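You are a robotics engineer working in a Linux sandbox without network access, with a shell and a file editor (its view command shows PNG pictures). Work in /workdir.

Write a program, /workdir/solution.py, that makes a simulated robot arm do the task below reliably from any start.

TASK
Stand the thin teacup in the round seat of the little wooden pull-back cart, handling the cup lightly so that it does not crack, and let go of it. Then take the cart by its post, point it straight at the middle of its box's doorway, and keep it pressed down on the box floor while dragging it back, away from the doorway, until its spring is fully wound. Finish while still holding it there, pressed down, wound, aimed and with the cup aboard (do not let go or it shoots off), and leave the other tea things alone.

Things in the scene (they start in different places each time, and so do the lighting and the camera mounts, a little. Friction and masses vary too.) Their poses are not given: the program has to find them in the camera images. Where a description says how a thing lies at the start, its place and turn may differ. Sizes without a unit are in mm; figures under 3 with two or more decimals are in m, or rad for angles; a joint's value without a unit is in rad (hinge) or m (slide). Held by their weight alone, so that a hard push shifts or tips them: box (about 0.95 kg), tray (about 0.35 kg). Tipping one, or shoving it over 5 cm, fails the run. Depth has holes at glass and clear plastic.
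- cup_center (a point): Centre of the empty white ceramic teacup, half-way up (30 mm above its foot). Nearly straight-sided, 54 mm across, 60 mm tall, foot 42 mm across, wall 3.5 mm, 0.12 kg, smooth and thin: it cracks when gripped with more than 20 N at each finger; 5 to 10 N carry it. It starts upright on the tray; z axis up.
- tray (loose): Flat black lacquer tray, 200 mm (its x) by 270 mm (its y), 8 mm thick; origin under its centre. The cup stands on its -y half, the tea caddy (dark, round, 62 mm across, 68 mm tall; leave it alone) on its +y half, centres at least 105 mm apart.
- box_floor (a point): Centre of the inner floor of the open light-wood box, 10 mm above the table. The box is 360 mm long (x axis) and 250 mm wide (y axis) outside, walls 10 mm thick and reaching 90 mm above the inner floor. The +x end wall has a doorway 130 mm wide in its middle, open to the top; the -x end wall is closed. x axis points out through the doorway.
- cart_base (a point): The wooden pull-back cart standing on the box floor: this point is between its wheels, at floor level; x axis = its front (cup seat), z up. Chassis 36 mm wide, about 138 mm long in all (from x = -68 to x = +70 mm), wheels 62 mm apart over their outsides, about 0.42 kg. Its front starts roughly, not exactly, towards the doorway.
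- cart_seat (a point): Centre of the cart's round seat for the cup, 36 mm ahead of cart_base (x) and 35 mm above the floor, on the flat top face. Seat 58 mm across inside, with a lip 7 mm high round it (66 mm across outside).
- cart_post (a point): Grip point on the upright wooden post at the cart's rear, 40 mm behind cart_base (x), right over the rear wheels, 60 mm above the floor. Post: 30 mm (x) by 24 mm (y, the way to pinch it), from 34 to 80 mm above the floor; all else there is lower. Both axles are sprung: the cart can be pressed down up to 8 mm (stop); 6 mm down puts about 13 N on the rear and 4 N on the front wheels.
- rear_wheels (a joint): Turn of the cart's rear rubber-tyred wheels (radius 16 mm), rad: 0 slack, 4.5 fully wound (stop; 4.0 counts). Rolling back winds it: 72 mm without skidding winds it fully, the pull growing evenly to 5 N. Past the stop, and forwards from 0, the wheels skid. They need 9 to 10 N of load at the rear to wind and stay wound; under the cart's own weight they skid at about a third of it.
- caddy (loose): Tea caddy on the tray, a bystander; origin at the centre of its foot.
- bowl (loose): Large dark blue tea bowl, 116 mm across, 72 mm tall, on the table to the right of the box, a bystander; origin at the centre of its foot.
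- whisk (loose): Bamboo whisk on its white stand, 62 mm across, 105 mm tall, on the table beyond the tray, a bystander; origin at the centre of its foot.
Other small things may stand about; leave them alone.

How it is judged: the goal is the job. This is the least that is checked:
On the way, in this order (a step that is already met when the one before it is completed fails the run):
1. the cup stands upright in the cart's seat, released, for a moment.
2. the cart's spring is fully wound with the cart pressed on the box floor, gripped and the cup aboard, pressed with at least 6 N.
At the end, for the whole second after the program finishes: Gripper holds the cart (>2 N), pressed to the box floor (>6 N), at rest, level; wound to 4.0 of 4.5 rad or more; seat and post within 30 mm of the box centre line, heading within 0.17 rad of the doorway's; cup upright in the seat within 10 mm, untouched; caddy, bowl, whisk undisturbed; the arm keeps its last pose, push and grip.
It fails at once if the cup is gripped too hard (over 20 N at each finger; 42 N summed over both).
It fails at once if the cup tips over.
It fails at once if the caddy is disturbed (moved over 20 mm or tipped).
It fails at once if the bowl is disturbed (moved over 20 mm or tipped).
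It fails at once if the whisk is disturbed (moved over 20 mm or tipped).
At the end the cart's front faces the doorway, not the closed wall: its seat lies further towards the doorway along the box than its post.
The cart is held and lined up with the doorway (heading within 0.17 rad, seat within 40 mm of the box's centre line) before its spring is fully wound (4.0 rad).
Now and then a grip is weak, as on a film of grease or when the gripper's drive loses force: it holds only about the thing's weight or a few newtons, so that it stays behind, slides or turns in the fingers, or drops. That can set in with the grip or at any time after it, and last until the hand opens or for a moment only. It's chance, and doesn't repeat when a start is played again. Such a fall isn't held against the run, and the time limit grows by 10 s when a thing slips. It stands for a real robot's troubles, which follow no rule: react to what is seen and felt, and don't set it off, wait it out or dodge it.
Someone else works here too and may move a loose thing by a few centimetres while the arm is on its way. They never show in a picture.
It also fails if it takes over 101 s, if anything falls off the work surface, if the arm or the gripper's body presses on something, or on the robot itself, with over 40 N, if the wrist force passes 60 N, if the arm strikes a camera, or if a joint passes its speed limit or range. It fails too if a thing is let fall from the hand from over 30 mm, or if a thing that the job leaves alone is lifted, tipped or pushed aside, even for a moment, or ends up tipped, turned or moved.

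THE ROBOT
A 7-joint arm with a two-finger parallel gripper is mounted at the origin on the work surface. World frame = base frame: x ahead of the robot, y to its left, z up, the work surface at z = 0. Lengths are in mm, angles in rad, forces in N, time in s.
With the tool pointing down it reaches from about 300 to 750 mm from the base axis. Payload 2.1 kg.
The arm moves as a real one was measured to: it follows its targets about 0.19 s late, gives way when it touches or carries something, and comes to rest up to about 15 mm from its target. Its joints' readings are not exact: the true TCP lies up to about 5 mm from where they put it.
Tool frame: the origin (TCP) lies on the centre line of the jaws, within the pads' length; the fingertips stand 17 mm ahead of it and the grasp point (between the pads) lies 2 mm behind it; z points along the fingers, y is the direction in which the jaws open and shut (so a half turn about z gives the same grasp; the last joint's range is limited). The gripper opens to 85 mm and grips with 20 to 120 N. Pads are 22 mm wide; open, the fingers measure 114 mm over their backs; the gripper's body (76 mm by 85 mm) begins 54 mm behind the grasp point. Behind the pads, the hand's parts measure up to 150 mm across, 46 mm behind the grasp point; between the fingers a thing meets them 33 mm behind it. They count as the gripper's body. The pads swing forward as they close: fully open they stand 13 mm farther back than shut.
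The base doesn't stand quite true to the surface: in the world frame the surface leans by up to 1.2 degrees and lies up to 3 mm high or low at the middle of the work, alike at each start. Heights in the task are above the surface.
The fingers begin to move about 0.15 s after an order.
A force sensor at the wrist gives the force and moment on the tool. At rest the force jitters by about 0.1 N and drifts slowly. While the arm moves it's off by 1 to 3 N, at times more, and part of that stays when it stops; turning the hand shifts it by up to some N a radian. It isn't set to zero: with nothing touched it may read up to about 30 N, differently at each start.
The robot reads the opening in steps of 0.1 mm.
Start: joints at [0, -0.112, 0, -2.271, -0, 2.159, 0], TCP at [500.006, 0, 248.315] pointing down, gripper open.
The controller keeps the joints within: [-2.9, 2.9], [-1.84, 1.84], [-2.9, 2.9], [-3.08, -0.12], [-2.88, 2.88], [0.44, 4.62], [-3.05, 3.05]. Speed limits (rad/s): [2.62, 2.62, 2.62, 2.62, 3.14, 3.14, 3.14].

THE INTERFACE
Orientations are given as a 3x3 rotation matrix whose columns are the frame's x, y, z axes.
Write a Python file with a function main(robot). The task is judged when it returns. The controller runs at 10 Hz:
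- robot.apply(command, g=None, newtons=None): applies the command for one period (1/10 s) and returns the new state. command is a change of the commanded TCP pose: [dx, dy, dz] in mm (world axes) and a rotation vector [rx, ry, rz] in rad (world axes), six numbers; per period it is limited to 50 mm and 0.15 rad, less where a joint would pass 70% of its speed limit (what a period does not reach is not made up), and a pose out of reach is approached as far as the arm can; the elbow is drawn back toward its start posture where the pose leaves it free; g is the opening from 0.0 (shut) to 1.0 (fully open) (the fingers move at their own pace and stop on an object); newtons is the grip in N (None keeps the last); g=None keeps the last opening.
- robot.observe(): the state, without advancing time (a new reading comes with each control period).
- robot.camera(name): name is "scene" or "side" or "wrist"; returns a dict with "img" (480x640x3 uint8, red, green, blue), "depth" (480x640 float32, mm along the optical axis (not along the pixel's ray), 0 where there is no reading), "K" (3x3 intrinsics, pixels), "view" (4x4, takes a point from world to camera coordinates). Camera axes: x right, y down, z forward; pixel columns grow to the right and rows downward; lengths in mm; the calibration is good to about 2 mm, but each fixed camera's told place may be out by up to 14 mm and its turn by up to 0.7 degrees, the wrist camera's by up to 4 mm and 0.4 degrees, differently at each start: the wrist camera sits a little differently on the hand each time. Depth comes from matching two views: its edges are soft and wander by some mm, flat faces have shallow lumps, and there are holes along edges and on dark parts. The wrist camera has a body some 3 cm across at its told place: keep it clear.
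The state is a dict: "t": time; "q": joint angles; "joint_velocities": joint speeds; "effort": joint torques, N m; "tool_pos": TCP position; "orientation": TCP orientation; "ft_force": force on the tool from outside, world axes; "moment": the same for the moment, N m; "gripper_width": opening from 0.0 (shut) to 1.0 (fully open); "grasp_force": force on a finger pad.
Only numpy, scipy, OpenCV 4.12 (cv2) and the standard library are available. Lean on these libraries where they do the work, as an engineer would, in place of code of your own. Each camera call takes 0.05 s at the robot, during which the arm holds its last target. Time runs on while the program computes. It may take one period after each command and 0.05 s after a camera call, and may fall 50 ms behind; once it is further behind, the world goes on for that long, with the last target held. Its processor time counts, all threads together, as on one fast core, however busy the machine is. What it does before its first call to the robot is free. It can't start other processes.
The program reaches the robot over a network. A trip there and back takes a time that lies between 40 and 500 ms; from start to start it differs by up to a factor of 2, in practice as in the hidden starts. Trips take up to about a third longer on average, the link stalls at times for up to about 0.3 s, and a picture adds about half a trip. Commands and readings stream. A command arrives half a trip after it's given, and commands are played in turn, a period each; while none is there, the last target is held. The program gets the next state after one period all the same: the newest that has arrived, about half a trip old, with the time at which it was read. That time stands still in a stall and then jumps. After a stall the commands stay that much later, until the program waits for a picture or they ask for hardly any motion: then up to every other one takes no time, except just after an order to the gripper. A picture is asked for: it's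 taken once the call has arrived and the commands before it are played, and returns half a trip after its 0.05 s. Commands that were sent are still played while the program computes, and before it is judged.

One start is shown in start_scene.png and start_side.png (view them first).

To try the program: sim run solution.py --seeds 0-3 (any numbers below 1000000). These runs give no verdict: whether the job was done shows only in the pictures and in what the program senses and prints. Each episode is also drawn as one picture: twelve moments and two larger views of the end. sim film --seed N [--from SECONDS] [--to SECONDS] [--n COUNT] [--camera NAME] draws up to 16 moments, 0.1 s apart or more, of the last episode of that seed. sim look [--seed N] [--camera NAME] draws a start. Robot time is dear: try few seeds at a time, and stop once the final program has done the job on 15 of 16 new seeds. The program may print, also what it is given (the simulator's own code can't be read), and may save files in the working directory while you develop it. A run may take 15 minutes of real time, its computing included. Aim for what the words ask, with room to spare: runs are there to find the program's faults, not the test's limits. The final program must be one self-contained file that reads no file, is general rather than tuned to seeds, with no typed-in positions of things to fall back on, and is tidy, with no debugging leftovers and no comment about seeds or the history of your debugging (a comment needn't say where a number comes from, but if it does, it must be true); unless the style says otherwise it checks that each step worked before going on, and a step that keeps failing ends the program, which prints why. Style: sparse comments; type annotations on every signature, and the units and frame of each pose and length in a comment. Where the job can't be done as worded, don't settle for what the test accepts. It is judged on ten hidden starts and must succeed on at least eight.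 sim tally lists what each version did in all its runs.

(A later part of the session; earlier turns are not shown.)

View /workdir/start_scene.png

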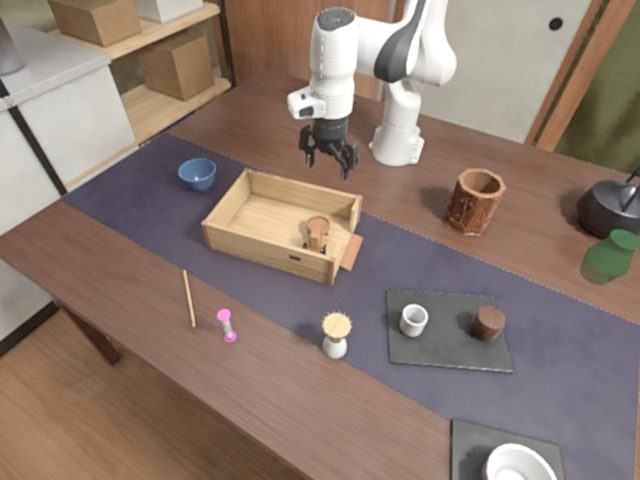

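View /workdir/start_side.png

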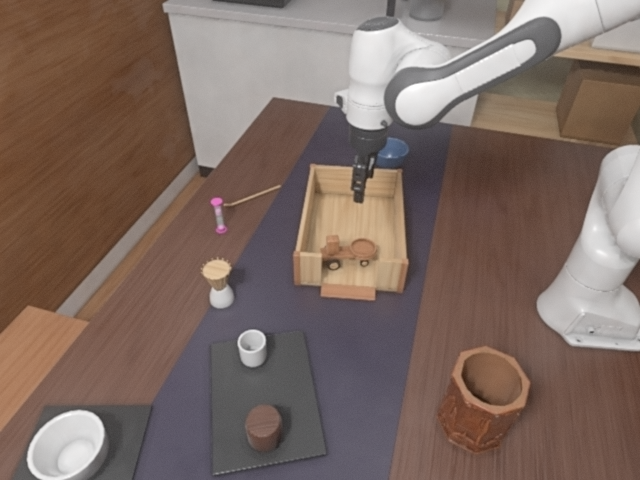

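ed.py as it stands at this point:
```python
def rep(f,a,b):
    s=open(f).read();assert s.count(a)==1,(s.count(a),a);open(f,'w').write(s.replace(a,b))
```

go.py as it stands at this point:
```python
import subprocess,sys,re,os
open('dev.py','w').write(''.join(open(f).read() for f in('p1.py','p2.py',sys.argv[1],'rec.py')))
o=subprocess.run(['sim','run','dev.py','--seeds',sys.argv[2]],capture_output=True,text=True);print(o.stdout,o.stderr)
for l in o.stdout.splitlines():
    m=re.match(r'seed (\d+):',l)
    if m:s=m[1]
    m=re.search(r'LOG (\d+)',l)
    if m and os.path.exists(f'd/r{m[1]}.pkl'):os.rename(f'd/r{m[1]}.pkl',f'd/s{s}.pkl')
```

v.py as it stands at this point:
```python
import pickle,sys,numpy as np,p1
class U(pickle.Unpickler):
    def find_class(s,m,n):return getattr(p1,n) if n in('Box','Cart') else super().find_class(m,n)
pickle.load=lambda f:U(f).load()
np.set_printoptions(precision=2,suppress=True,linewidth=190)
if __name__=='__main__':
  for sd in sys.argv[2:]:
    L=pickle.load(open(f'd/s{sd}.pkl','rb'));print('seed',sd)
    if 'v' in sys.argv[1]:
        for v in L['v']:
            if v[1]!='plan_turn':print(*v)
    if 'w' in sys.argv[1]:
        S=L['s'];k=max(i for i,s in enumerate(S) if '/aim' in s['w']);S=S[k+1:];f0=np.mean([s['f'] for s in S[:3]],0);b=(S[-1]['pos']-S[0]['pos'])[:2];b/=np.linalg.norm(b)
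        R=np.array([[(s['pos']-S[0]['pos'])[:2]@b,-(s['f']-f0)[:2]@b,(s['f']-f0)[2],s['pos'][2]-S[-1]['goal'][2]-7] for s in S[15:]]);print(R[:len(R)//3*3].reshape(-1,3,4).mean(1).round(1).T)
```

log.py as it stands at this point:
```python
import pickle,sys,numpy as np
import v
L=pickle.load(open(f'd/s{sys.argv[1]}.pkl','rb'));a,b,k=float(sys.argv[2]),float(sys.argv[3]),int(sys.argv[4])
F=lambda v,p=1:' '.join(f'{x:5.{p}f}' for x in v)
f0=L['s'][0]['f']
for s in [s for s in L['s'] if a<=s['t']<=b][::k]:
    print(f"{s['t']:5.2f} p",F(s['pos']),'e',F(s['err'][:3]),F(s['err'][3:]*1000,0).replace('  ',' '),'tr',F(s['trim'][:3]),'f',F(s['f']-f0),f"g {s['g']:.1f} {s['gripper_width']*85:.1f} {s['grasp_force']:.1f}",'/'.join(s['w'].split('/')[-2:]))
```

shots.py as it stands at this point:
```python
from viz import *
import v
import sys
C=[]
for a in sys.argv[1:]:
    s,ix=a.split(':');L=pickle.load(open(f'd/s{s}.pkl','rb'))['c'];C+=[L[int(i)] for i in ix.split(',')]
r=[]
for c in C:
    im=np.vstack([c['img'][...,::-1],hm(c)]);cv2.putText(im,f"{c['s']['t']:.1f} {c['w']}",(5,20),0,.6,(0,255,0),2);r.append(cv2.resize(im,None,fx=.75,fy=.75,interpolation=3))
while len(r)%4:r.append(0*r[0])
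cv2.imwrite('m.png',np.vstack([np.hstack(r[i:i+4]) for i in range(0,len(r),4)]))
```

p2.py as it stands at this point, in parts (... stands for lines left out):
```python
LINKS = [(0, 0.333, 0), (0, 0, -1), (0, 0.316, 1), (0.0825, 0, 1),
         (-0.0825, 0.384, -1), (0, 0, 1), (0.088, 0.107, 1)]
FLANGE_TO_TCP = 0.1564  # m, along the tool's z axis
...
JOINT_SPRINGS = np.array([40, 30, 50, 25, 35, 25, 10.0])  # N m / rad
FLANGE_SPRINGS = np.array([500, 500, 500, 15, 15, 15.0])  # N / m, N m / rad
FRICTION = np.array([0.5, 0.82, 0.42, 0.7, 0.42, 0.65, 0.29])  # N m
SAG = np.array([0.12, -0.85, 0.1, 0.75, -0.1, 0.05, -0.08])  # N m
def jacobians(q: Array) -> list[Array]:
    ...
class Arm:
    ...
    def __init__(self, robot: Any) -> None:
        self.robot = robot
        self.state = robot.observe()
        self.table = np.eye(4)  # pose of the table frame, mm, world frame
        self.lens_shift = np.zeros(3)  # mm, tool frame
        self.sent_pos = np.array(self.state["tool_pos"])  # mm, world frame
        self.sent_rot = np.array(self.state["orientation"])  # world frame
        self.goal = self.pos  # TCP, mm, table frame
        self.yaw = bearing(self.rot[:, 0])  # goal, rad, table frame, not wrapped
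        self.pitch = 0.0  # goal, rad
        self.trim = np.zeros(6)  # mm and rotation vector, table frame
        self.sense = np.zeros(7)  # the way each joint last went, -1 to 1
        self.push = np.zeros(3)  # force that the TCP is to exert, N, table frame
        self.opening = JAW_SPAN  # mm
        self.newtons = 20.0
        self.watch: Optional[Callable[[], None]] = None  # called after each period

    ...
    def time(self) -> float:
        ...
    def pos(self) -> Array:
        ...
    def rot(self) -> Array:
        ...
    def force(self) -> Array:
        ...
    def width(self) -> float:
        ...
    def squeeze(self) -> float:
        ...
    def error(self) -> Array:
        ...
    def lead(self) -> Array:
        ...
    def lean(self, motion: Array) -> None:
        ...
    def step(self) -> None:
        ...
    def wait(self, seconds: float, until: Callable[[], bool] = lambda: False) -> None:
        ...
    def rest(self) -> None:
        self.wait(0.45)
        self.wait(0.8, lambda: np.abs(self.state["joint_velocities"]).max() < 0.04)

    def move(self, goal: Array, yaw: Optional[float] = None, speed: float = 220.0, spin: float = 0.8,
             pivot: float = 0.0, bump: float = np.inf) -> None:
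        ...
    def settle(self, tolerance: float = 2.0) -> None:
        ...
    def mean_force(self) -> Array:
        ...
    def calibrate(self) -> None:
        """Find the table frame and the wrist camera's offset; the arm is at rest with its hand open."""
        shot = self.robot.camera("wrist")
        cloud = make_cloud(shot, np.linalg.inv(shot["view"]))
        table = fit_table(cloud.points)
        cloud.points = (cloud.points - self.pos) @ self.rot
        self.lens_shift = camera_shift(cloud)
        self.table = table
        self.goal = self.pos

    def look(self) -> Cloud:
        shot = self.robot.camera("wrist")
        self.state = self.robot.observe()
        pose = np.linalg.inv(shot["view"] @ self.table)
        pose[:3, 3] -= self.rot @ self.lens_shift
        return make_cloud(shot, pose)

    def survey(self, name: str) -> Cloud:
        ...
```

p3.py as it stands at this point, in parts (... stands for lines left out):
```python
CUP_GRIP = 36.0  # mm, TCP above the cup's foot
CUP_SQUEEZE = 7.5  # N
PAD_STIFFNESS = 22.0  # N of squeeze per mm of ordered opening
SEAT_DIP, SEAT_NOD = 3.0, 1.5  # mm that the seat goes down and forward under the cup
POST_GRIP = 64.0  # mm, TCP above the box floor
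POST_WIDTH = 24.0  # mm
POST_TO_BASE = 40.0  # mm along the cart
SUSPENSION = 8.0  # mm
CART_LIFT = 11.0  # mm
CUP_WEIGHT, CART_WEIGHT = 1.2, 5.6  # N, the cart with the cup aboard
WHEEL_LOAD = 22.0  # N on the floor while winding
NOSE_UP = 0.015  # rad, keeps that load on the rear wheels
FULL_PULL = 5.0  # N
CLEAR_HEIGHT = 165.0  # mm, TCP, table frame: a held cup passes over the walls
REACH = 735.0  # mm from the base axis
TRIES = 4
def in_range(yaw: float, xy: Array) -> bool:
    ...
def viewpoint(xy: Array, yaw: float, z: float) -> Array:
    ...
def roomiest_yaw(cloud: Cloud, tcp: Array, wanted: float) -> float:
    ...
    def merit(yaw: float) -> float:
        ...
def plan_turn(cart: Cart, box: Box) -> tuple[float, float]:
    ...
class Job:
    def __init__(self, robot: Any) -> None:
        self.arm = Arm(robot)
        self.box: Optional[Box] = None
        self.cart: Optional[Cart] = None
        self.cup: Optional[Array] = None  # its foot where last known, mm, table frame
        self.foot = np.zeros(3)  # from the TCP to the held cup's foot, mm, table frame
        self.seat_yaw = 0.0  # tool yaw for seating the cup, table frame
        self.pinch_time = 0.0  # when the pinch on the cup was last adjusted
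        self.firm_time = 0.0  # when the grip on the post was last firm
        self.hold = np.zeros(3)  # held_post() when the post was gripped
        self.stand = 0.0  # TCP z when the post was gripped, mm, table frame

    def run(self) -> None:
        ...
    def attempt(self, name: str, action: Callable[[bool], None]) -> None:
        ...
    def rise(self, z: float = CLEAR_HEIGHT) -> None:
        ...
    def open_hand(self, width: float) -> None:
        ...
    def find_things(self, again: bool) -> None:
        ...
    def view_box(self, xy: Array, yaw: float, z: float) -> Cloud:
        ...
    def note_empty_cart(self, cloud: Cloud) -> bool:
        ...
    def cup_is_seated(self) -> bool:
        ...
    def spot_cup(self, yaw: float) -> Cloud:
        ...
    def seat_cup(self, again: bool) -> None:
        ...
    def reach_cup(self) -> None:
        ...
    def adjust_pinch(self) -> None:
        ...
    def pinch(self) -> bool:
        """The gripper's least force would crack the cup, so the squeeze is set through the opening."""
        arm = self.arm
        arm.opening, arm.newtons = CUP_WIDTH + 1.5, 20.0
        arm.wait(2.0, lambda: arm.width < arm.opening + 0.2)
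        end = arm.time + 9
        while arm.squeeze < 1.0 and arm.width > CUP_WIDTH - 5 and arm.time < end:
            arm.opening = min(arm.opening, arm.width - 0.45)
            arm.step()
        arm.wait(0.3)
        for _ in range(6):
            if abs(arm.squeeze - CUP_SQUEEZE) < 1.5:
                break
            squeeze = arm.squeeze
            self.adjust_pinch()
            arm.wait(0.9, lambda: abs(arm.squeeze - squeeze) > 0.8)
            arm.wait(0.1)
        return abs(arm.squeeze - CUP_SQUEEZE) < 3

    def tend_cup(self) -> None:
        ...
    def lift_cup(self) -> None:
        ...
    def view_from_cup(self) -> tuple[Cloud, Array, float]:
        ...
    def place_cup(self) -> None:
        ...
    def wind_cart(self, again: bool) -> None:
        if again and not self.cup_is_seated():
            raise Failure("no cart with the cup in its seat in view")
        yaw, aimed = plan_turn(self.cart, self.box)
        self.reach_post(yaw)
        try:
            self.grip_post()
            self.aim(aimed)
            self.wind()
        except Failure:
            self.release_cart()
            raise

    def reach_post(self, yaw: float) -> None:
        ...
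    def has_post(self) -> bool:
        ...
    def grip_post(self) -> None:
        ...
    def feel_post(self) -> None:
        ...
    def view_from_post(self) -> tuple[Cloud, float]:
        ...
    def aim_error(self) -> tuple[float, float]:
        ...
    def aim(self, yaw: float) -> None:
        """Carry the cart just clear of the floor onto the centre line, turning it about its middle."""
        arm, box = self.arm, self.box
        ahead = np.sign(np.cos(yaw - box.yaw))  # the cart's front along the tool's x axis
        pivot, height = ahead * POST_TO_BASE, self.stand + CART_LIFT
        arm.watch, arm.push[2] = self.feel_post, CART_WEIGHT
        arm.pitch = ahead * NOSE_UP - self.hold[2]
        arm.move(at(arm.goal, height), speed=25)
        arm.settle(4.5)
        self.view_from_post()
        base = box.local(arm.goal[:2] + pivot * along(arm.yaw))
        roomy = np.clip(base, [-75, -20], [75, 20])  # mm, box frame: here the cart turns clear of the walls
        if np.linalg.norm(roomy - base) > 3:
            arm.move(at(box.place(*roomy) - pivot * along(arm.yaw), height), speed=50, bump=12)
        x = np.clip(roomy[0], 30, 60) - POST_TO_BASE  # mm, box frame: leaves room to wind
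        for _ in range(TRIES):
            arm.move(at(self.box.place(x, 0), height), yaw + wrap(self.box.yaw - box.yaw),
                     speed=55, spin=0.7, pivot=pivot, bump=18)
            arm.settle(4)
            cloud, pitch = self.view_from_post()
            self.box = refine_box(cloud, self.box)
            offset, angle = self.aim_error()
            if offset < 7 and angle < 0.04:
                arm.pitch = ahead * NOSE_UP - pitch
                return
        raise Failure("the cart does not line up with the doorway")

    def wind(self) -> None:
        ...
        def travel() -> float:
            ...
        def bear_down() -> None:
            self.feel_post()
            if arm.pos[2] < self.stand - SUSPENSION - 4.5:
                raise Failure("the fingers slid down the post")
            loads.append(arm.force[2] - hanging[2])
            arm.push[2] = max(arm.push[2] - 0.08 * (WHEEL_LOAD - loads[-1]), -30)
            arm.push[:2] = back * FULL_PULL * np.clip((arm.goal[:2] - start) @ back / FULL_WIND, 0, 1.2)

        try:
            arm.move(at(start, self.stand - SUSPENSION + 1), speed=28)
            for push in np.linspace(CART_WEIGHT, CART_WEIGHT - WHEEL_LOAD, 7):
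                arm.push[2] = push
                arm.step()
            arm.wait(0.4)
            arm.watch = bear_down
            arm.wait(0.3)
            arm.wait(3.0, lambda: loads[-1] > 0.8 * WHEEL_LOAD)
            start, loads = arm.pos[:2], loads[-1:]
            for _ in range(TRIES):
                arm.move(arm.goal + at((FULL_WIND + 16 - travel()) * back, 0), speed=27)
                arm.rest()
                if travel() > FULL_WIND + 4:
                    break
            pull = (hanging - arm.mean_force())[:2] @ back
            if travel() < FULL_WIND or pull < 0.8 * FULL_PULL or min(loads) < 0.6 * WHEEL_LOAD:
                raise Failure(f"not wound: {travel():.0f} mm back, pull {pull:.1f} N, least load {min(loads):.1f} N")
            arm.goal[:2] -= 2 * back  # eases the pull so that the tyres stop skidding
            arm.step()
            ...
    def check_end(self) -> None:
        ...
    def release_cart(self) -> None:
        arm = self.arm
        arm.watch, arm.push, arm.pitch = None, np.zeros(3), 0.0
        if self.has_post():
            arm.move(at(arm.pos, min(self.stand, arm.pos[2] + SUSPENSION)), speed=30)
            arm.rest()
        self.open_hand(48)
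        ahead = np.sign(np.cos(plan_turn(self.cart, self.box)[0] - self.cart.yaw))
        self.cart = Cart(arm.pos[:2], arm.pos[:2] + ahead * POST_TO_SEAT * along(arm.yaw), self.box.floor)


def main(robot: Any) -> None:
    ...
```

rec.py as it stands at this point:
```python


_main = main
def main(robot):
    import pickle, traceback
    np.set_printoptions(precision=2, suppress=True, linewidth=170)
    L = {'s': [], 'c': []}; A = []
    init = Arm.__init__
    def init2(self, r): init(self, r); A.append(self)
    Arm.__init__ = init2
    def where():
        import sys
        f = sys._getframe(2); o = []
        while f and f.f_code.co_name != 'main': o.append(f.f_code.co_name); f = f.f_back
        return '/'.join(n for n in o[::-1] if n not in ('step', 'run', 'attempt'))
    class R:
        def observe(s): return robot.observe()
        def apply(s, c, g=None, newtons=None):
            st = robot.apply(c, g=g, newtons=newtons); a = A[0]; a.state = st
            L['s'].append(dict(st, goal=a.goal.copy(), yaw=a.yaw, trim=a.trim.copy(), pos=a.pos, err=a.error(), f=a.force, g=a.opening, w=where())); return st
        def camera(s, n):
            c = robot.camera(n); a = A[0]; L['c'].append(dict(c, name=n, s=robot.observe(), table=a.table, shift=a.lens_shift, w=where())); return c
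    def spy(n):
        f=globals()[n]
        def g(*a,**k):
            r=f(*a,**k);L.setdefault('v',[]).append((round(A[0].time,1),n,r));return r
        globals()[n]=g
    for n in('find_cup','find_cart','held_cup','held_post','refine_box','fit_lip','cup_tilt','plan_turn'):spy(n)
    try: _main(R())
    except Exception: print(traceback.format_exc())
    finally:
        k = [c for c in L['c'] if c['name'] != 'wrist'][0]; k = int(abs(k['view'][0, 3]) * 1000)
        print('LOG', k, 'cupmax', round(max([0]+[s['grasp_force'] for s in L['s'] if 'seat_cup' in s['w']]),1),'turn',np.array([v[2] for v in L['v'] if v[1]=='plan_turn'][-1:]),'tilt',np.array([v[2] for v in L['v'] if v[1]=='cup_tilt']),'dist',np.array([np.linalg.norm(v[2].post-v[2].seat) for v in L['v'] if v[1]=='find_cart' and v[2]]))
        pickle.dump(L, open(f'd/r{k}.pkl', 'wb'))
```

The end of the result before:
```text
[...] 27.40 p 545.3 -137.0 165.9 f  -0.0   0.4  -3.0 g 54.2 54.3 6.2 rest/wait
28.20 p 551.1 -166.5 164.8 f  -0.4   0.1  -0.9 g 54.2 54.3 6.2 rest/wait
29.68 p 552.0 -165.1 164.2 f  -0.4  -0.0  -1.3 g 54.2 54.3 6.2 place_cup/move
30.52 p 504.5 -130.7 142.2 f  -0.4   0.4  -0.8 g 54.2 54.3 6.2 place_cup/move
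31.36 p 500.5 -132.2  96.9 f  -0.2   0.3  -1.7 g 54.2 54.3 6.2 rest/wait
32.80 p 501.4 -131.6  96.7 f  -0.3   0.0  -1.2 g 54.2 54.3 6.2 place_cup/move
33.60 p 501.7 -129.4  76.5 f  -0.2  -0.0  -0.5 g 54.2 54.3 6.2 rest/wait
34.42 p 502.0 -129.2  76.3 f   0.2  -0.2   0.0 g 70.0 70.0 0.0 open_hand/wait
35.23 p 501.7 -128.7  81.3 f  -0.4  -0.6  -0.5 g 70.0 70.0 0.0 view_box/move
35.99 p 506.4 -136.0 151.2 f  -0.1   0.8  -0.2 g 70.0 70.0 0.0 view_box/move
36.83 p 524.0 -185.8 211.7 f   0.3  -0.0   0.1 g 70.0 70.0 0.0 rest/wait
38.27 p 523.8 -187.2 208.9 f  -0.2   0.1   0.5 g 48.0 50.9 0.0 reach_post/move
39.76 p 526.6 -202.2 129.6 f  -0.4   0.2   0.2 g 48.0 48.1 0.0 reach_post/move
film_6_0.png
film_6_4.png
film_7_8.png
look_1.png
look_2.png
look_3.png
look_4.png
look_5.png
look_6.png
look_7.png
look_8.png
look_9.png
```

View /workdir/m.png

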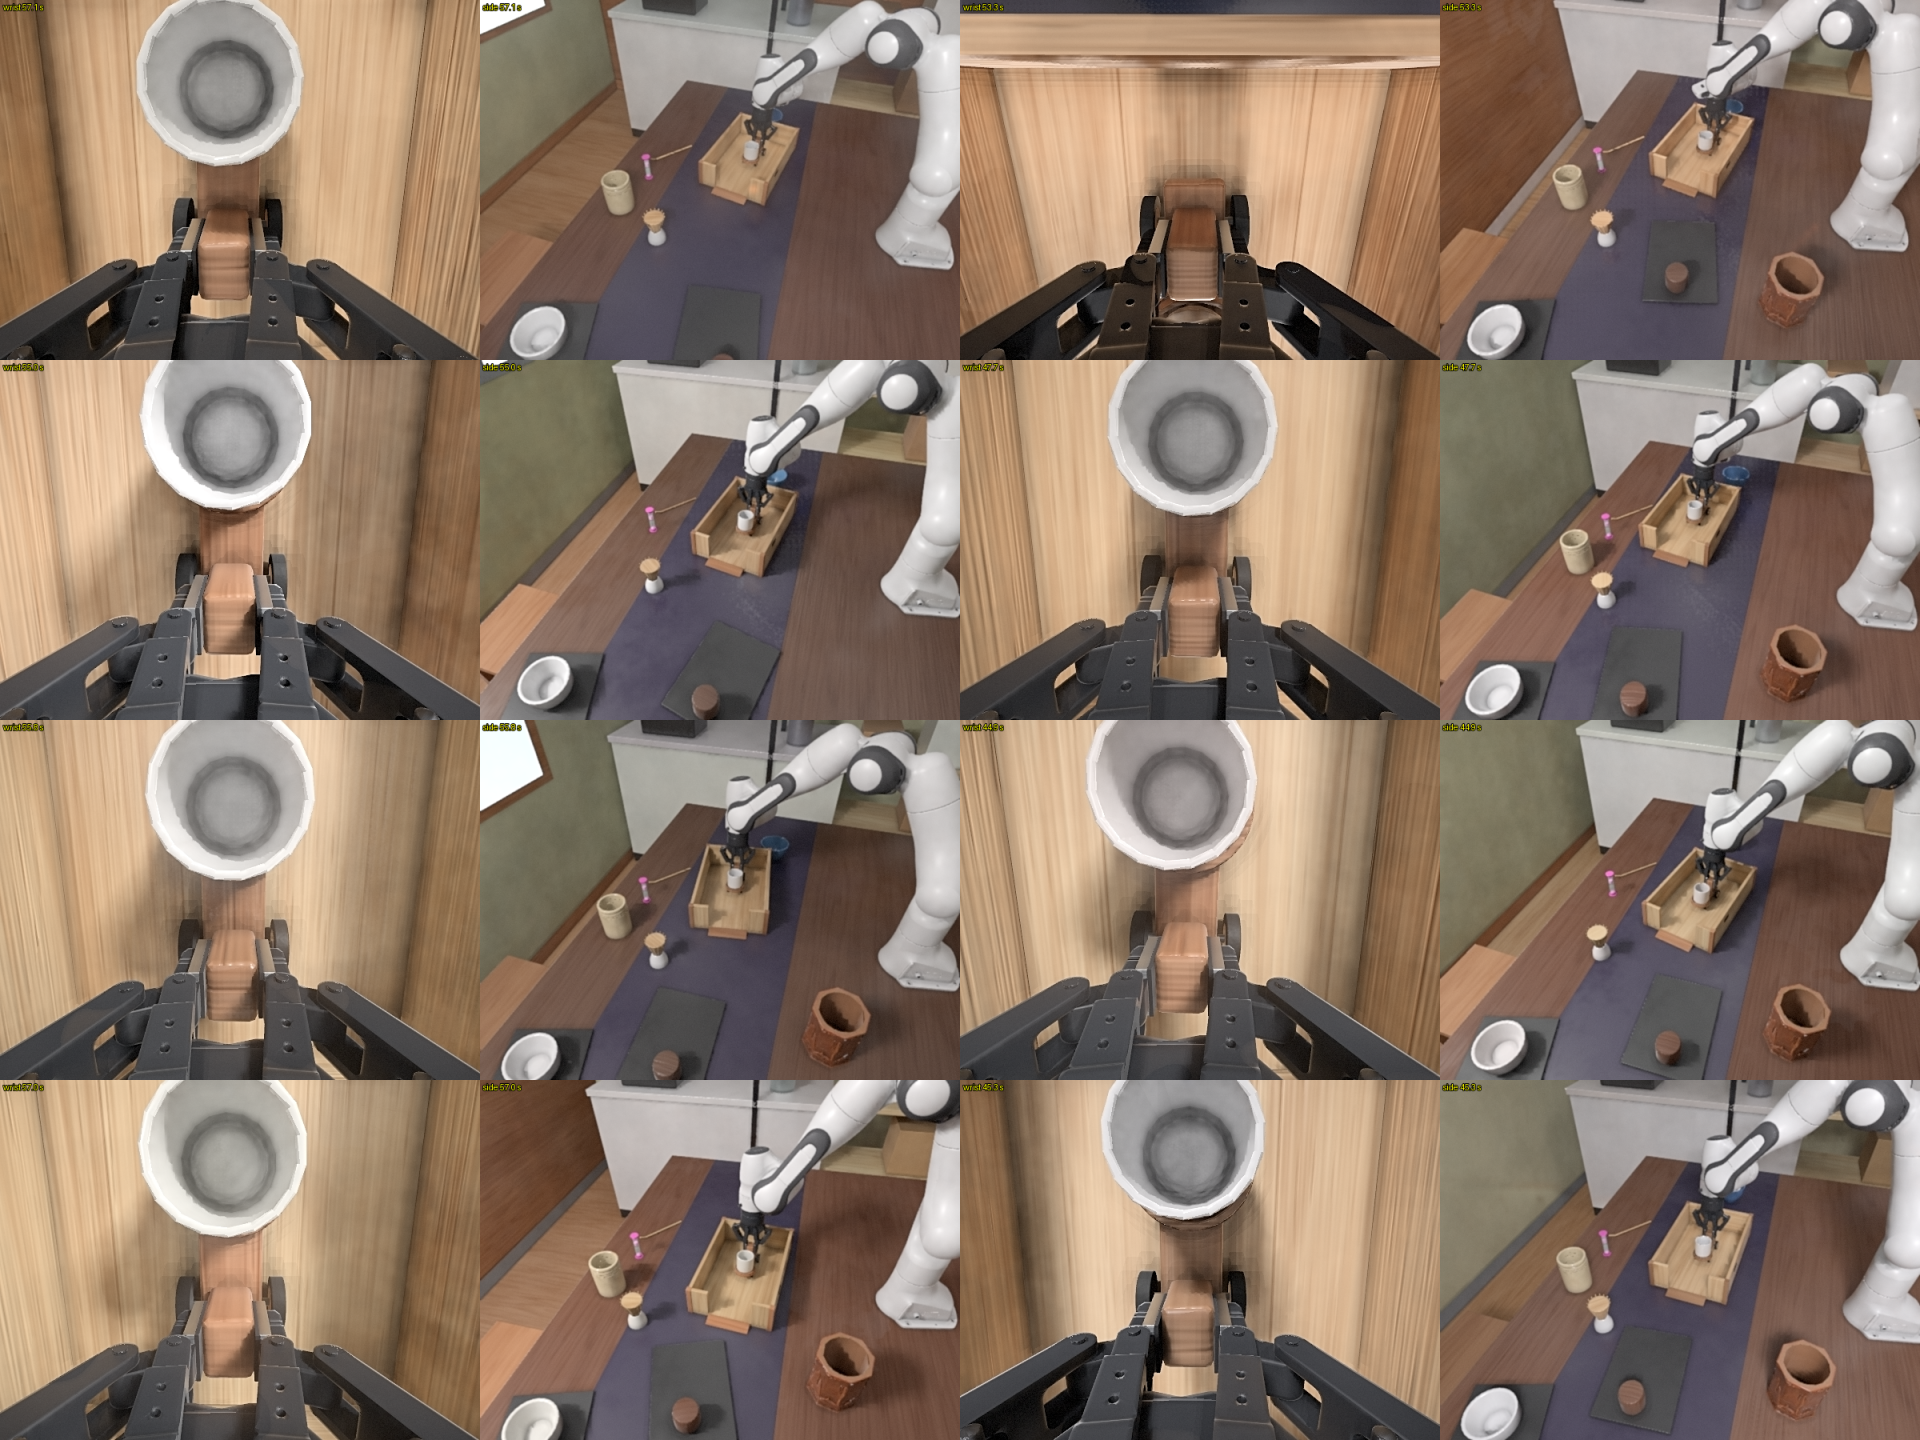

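```bash
cd /workdir; python3 - <<'E'
from ed import rep
rep('p2.py','''        self.watch: Optional''','''        self.trips = [0.25]  # s, round trips over the network, judged from the camera calls
        self.watch: Optional''')
rep('p2.py','self.wait(0.45)','self.wait(np.median(self.trips) + 0.25)')
rep('p2.py','''        shot = self.robot.camera("wrist")
        self.state = self.robot.observe()
''','''        asked = self.robot.observe()["t"]
        shot = self.robot.camera("wrist")
        self.state = self.robot.observe()
        self.trips.append(np.clip((self.time - asked) / 1.5, 0.15, 0.7))
''')
rep('p3.py','arm.width - 0.45','arm.width - 0.4')
rep('p3.py','end = arm.time + 9','end = arm.time + 12')
rep('p3.py','''                if travel() > FULL_WIND + 4:
                    break
            pull = (hanging - arm.mean_force())[:2] @ back
''','''                pull = (hanging - arm.mean_force())[:2] @ back
                at_stop = pull > 1.7 * FULL_PULL
                if travel() > FULL_WIND + (0 if at_stop else 4):
                    break
''')
rep('p3.py','''        self.reach_post(yaw)
''','''        self.ahead = np.sign(np.cos(yaw - self.cart.yaw))
        self.reach_post(yaw)
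''')
rep('p3.py','''        ahead = np.sign(np.cos(yaw - box.yaw))  # the cart's front along the tool's x axis
''','')
rep('p3.py','''        ahead = np.sign(np.cos(plan_turn(self.cart, self.box)[0] - self.cart.yaw))
''','')
s=open('p3.py').read().replace(' ahead *',' self.ahead *');open('p3.py','w').write(s)
rep('p3.py','''        self.hold = np.zeros(3)''','''        self.ahead = 1.0  # the sign of the cart's front along the tool's x axis
        self.hold = np.zeros(3)''')
E
inj(){ (cat p3.py; cat <<E

_m0=main
def main(robot):
    import sys
    st={'g':None,'done':False,'n':0}
    class R:
        observe=staticmethod(robot.observe);camera=staticmethod(robot.camera)
        def apply(s,c,g=None,newtons=None):
            f=sys._getframe(1);w=[]
            while f:w.append(f.f_code.co_name);f=f.f_back
            o=robot.observe()
            if '$1' in w:st['n']+=1
            if not st['done'] and '$1' in w and ($2):st.update(done=True,g=o['gripper_width']+$3/85);print('INJECT',o['t'],o['tool_pos'])
            if st['g'] and g>st['g']+.1:st['g']=None
            return robot.apply(c,g=st['g'] or g,newtons=newtons)
    _m0(R())
E
) > x3.py; python3 go.py x3.py $4; }
sed -i "s/while f and f.f_code.co_name != 'main': o.append/while f and f.f_code.co_name != 'run': o.append/" rec.py
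inj lift_cup "'move' in w" 0.5 20; inj wind "st['n']>48" 1.25 21; inj place_cup "st['n']>19" 0.6 22
```

```text
seed 20: ran (66.78 s, 0.17 s of it while the program computed)
  peaks (forces smoothed over 0.04 s; joint_speed as a share of its limit): {'wrist_N': 19.96, 'joint_speed': 0.35}
  printed:
    INJECT 15.85 [448.13 327.65  50.76]
    18.9 s, seating the cup: the cup slipped on being lifted
    65.2 s, done: 77 mm back, pull 9.1 N, wheel load 21.9 N
    LOG 299142 cupmax 7.0 turn [[ 1.27 -1.54]] tilt [0.05] dist [75.84 78.67]
seed 20 drawn, picture: /workdir/pics/film_20_20.png
1 run
 
seed 21: ran (70.34 s, 0.16 s of it while the program computed)
  peaks (forces smoothed over 0.04 s; joint_speed as a share of its limit): {'wrist_N': 18.56, 'joint_speed': 0.37}
  printed:
    INJECT 46.6083 [ 591.11 -154.64   65.92]
    51.0 s, winding the cart: the fingers slid down the post
    68.8 s, done: 79 mm back, pull 8.2 N, wheel load 22.1 N
    LOG 280630 cupmax 7.4 turn [[-1.75 -1.74]] tilt [0.05 0.05] dist [76.73 73.89 70.03]
seed 21 drawn, picture: /workdir/pics/film_21_21.png
1 run
 
seed 22: ran (73.83 s, 0.25 s of it while the program computed)
  peaks (forces smoothed over 0.04 s; joint_speed as a share of its limit): {'wrist_N': 4.49, 'joint_speed': 0.43}
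  printed:
    INJECT 22.8 [501.11 362.12 169.36]
    27.4 s, seating the cup: the cup slipped out of the hand
    Stopped: the seat cannot be made out, so the cup stays in the hand
    LOG 321637 cupmax 22.2 turn [[-2.66 -1.48]] tilt [] dist [75.42]
seed 22 drawn, picture: /workdir/pics/film_22_22.png
1 run
```

View /workdir/pics/film_22_22.png

```bash
cd /workdir; python3 v.py v 22; python3 log.py 22 22.5 25 2| sed 's/ e .* f / f /'; python3 log.py 22 36 60 4| sed 's/ e .* f / f /';  python3 log.py 21 46.4 51.2 2| sed 's/ e .* f / f /'; python3 shots.py 22:7,8,9,10,11,12,13,14
```

View /workdir/m.png

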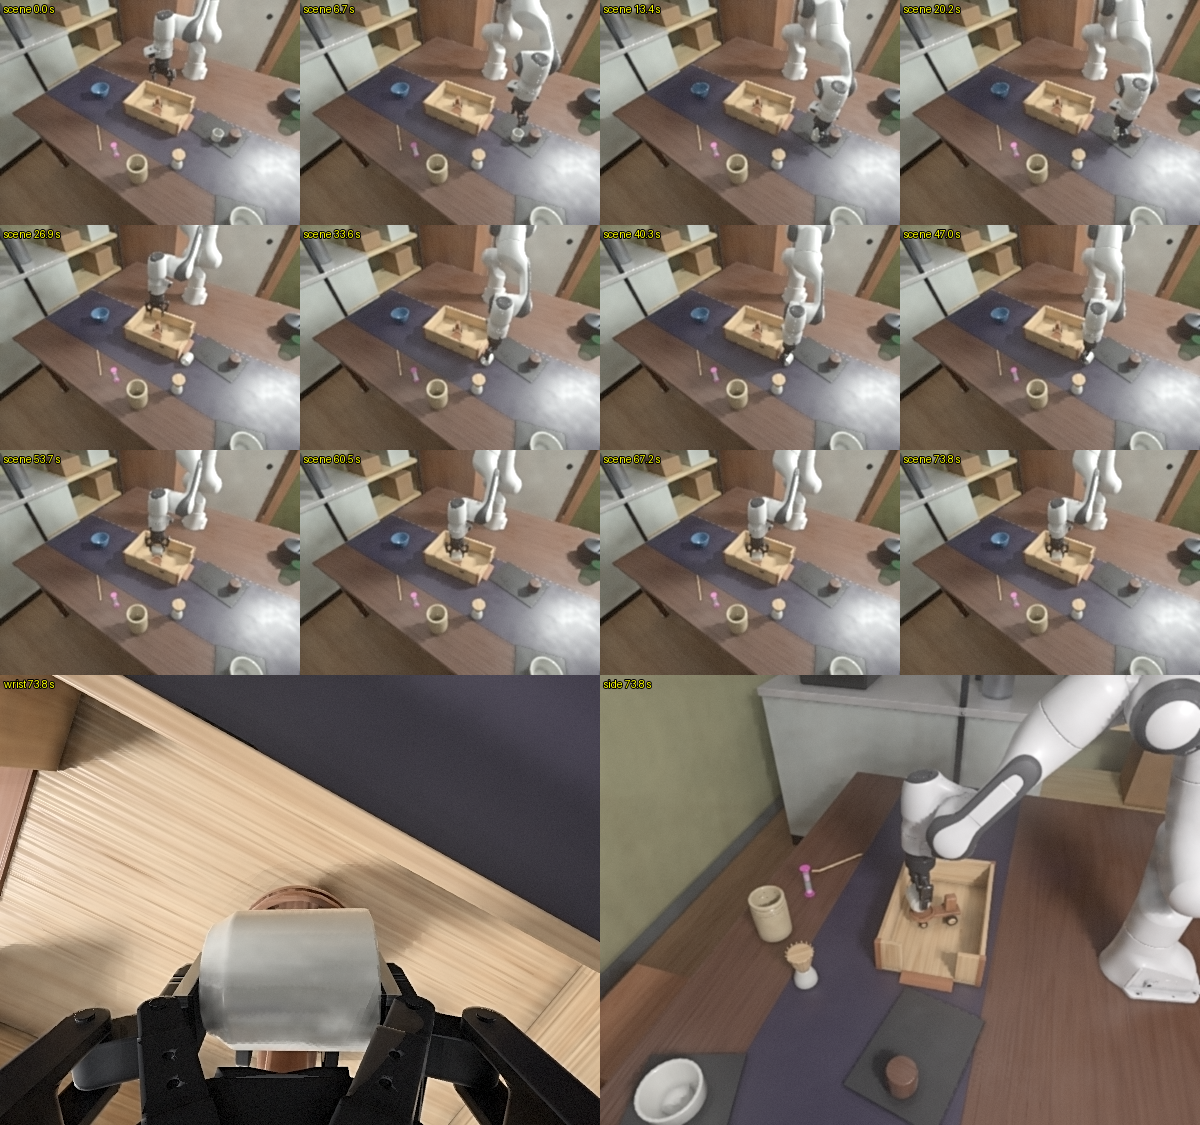

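```text
seed 22
0.0 find_cup [481.54 377.32  -1.17]
3.1 refine_box Box(centre=array([485.07, -11.95]), yaw=np.float64(1.661159827238147), floor=8.727368354797363)
3.1 fit_lip [531.02  -3.44]
3.1 find_cart Cart(post=array([465.91, -37.  ]), seat=array([532.83,  -2.21]), floor=8.727368354797363)
7.0 find_cup [500.65 367.59   7.31]
9.2 find_cup [500.64 368.82   7.96]
13.8 find_cup [500.11 369.8    8.21]
21.0 held_cup [  1.02  -1.29 -35.21]
26.7 held_cup None
30.9 find_cup [570.06 241.47  -7.28]
34.0 find_cup [570.41 220.    -7.57]
35.8 find_cup [570.22 220.2   -7.61]
39.6 find_cup [570.08 219.62  -7.63]
47.3 held_cup [ -0.26 -10.05 -38.18]
52.4 held_cup [ -8.48  -5.51 -38.09]
52.4 fit_lip [532.66  -2.13]
55.1 held_cup [ -8.76  -5.82 -38.21]
55.1 fit_lip None
58.0 held_cup [ -8.5   -5.53 -38.18]
58.0 fit_lip [532.79  -2.3 ]
60.9 held_cup [ -8.65  -5.64 -38.09]
60.9 fit_lip None
63.7 held_cup [ -8.92  -5.81 -38.2 ]
63.7 fit_lip [532.72  -2.24]
66.5 held_cup [ -8.51  -5.53 -38.2 ]
66.5 fit_lip None
69.4 held_cup [ -8.63  -5.61 -38.18]
69.4 fit_lip [532.83  -2.21]
72.3 held_cup [ -8.93  -5.8  -38.07]
72.3 fit_lip None
22.58 p 499.0 366.4 162.2 f  -0.2   0.4   0.2 g 53.3 53.4 7.4 move/apply
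22.74 p 500.1 365.5 164.6 f  -0.0   0.3  -1.0 g 53.3 53.4 7.4 move/apply
22.98 p 502.6 350.9 161.7 f   0.1   0.5  -0.3 g 53.3 53.4 7.4 move/apply
23.19 p 504.1 321.3 160.4 f  -0.7   1.1  -2.1 g 53.3 53.4 7.4 move/apply
23.36 p 504.5 286.9 161.1 f   1.4   0.4  -1.1 g 53.3 53.4 7.4 move/apply
23.59 p 503.6 228.1 163.2 f  -0.6   0.3   0.7 g 53.5 54.0 0.0 move/apply
23.80 p 500.6 170.7 165.4 f  -0.5  -0.5  -0.3 g 53.5 54.0 0.0 move/apply
23.95 p 497.4 129.4 165.7 f   1.9  -0.9   0.6 g 53.5 54.0 0.0 move/apply
24.19 p 492.3  67.7 165.9 f  -0.1  -0.5   0.4 g 53.5 54.0 0.0 move/apply
24.38 p 489.1  28.2 166.2 f   0.5  -0.4  -0.4 g 53.5 54.0 0.0 move/apply
24.58 p 486.7  -4.1 166.4 f  -1.2   0.8   0.7 g 53.5 54.0 0.0 wait/apply
24.76 p 485.7 -23.0 166.3 f  -1.0   0.5  -0.0 g 53.5 54.0 0.0 wait/apply
24.98 p 484.9 -34.5 166.2 f   0.1  -0.4   0.3 g 53.5 54.0 0.0 wait/apply
36.03 p 571.7 219.3  79.2 f   0.1   0.1   0.2 g 85.0 85.0 0.0 move/apply
36.46 p 571.1 219.0  78.2 f   0.2   0.1   0.3 g 85.0 85.0 0.0 move/apply
36.80 p 569.1 217.9  60.2 f  -0.2  -0.1   0.9 g 85.0 85.0 0.0 wait/apply
37.27 p 567.4 216.6  30.3 f  -0.9  -0.2  -0.1 g 85.0 85.0 0.0 wait/apply
37.69 p 567.5 216.6  28.8 f  -0.1  -0.0   0.3 g 85.0 85.0 0.0 wait/apply
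38.09 p 568.5 217.5  29.3 f  -0.3  -0.7   0.3 g 85.0 85.0 0.0 wait/apply
38.49 p 571.7 220.6  29.8 f   0.2  -0.0   0.3 g 85.0 85.0 0.0 wait/apply
38.88 p 571.7 220.7  29.6 f  -0.0  -0.3   0.4 g 85.0 85.0 0.0 wait/apply
39.91 p 570.8 221.3  28.3 f   0.1  -0.1  -0.1 g 55.5 85.0 0.0 wait/apply
40.27 p 570.8 221.3  28.2 f   0.2  -0.0   0.1 g 55.5 69.4 0.0 wait/apply
40.72 p 571.1 221.5  28.4 f   0.1  -0.3   1.8 g 55.5 59.1 22.1 wait/apply
41.12 p 571.1 221.5  28.4 f   0.0  -0.2   1.7 g 55.5 59.1 22.1 wait/apply
41.48 p 571.1 221.5  28.4 f   0.0  -0.1   1.7 g 55.5 59.1 22.1 wait/apply
41.93 p 571.1 221.5  28.4 f   0.1  -0.1   1.7 g 55.5 59.1 22.1 wait/apply
42.29 p 571.1 221.5  28.4 f  -0.0   0.0   1.8 g 58.6 59.1 22.1 wait/apply
42.73 p 571.1 221.5  28.4 f  -0.0   0.0   1.8 g 58.6 59.1 22.1 wait/apply
43.13 p 571.1 221.5  28.4 f  -0.0   0.0   1.8 g 58.6 59.1 22.1 wait/apply
43.53 p 571.1 221.5  28.4 f   0.0  -0.0   1.8 g 59.3 59.1 22.1 wait/apply
43.92 p 571.1 221.5  28.4 f   0.5   0.2   0.3 g 59.3 59.3 15.0 wait/apply
44.31 p 571.1 221.4  28.4 f   0.5   0.2   0.4 g 59.6 59.3 15.0 wait/apply
44.73 p 571.1 221.4  28.3 f   0.2  -0.1   1.0 g 59.6 59.6 3.8 wait/apply
45.10 p 571.0 221.4  28.3 f   0.1   0.1   1.0 g 59.5 59.6 3.8 wait/apply
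45.52 p 571.1 221.4  28.3 f  -0.3   0.1   1.7 g 59.5 59.6 6.0 move/apply
45.94 p 571.1 221.4  28.3 f  -0.4   0.1   1.8 g 59.5 59.6 6.0 move/apply
46.32 p 571.1 221.4  29.4 f  -0.2   0.6  -1.7 g 59.5 59.6 6.1 wait/apply
46.73 p 572.0 222.1  44.2 f  -0.1  -0.2  -0.8 g 59.5 59.6 6.1 wait/apply
47.77 p 571.6 221.9  44.1 f   0.2  -0.1  -0.9 g 59.5 59.6 6.1 move/apply
48.17 p 571.2 221.8  47.1 f   0.2  -0.2  -2.1 g 59.5 59.6 6.1 move/apply
48.60 p 569.8 222.3  99.1 f  -0.9   0.8  -1.4 g 59.5 59.6 6.1 move/apply
48.95 p 567.4 221.9 150.3 f  -0.2   0.1  -0.0 g 59.5 59.6 6.1 move/apply
49.38 p 567.5 213.4 163.0 f  -0.6   1.0  -2.0 g 59.5 59.6 6.1 move/apply
49.78 p 550.9 136.6 160.5 f   0.6   0.0  -1.0 g 59.5 59.6 6.1 move/apply
50.10 p 521.7  50.9 162.8 f   0.7   0.3  -1.6 g 59.5 59.6 6.1 wait/apply
50.54 p 488.1 -27.9 164.0 f   0.3  -0.6  -1.4 g 59.5 59.6 6.1 wait/apply
50.99 p 483.8 -33.6 164.0 f   0.1   0.1  -0.9 g 59.5 59.6 6.1 wait/apply
51.37 p 483.9 -33.2 163.9 f   0.3  -0.0  -1.4 g 59.5 59.6 6.1 wait/apply
52.42 p 484.0 -33.5 164.0 f   0.2   0.2  -1.3 g 59.5 59.6 6.1 move/apply
52.83 p 484.0 -33.4 164.0 f   0.2  -0.2  -1.0 g 59.5 59.6 6.1 move/apply
53.23 p 502.9 -16.6 162.3 f  -0.1   0.4  -0.9 g 59.5 59.6 6.1 move/apply
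53.65 p 537.2   2.5 146.3 f   0.9   0.0  -0.3 g 59.5 59.6 6.1 move/apply
54.05 p 538.7   2.9 123.2 f  -0.1   0.2  -1.3 g 59.5 59.6 6.1 wait/apply
54.43 p 538.3   3.4  99.9 f   0.5  -0.2  -1.4 g 59.5 59.6 6.1 wait/apply
55.42 p 538.6   3.8  99.7 f   0.4   0.1  -1.0 g 59.5 59.6 6.1 move/apply
55.86 p 538.9   3.9 106.2 f  -0.0   0.6  -2.6 g 59.5 59.6 6.1 move/apply
56.26 p 543.1   5.0 156.7 f   0.3   0.1   0.3 g 59.5 59.6 6.1 move/apply
56.64 p 532.4  -2.8 163.5 f   0.1   0.3  -0.6 g 59.5 59.6 6.1 wait/apply
57.05 p 492.8 -30.5 162.6 f  -0.5  -1.2  -1.3 g 59.5 59.6 6.1 wait/apply
58.06 p 485.1 -32.2 164.6 f   0.6   0.2  -1.1 g 59.5 59.6 6.1 move/apply
58.50 p 485.1 -32.1 164.6 f   0.6   0.1  -1.1 g 59.5 59.6 6.1 move/apply
58.91 p 506.3 -15.7 161.3 f   0.9   0.8  -0.3 g 59.5 59.6 6.1 move/apply
59.30 p 536.2   2.8 148.6 f  -0.0   0.3  -1.4 g 59.5 59.6 6.1 move/apply
59.71 p 539.0   2.9 127.7 f   0.3   0.2  -0.8 g 59.5 59.6 6.1 wait/apply
46.42 p 592.5 -146.3  65.9 f  -0.6   4.6  16.0 g 0.0 22.7 91.3 move/apply
46.61 p 591.2 -153.8  65.8 f  -1.1   5.4  16.0 g 0.0 22.7 91.3 move/apply
46.82 p 589.8 -161.6  65.8 f  -0.5   5.2  16.2 g 0.0 22.7 91.3 move/apply
46.96 p 588.9 -166.4  65.8 f  -0.8   6.0  16.4 g 0.0 22.7 91.3 move/apply
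47.16 p 587.0 -174.6  63.1 f   3.0   4.5  10.2 g 0.0 24.0 5.8 move/apply
47.41 p 585.0 -185.9  54.8 f   3.2   1.6   6.3 g 0.0 24.0 7.6 move/apply
47.58 p 584.3 -189.9  51.0 f   2.9   1.6   6.4 g 0.0 24.0 8.3 move/apply
47.78 p 584.9 -190.7  50.9 f  -2.0   2.3   3.3 g 0.0 24.0 7.5 move/apply
47.98 p 586.1 -184.1  51.6 f   0.1   1.4   0.8 g 0.0 24.0 7.7 move/apply
48.21 p 588.2 -171.0  52.0 f   0.3   0.9  -0.9 g 0.0 24.0 7.3 move/apply
48.41 p 590.5 -157.1  51.8 f   0.3  -0.6  -0.2 g 0.0 24.0 7.2 move/apply
48.61 p 593.0 -142.1  52.1 f  -0.5  -1.6   2.1 g 0.0 24.0 5.2 move/apply
48.81 p 595.9 -126.2  57.1 f  -0.8  -0.3   3.6 g 0.0 24.0 3.9 move/apply
48.99 p 598.5 -110.8  59.8 f   0.5  -0.2   2.7 g 0.0 24.0 5.9 wait/apply
49.22 p 599.2 -106.8  59.6 f  -0.5  -2.8   3.9 g 0.0 24.0 6.3 wait/apply
49.40 p 599.2 -106.8  59.6 f  -0.6  -2.9   3.7 g 0.0 24.0 6.3 wait/apply
49.62 p 599.1 -106.8  59.6 f  -0.5  -3.0   3.8 g 0.0 24.0 6.3 move/apply
49.80 p 599.2 -106.8  59.7 f  -0.5  -3.1   3.7 g 0.0 24.0 6.3 move/apply
49.98 p 599.6 -106.6  61.3 f  -2.2  -0.5   0.7 g 0.0 24.0 3.7 wait/apply
50.22 p 599.9 -103.1  63.3 f   0.8   0.2  -2.3 g 0.0 24.0 2.5 wait/apply
50.41 p 599.5 -105.1  63.3 f   0.7   0.5  -2.2 g 0.0 24.0 2.0 wait/apply
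50.62 p 599.4 -105.7  63.3 f   0.4   0.2  -2.0 g 48.0 24.0 2.0 wait/apply
50.81 p 599.4 -105.7  63.2 f   0.4   0.3  -2.0 g 48.0 24.0 2.0 wait/apply
51.02 p 600.0 -106.0  64.8 f   0.2  -0.2   0.2 g 48.0 47.6 0.0 wait/apply
```

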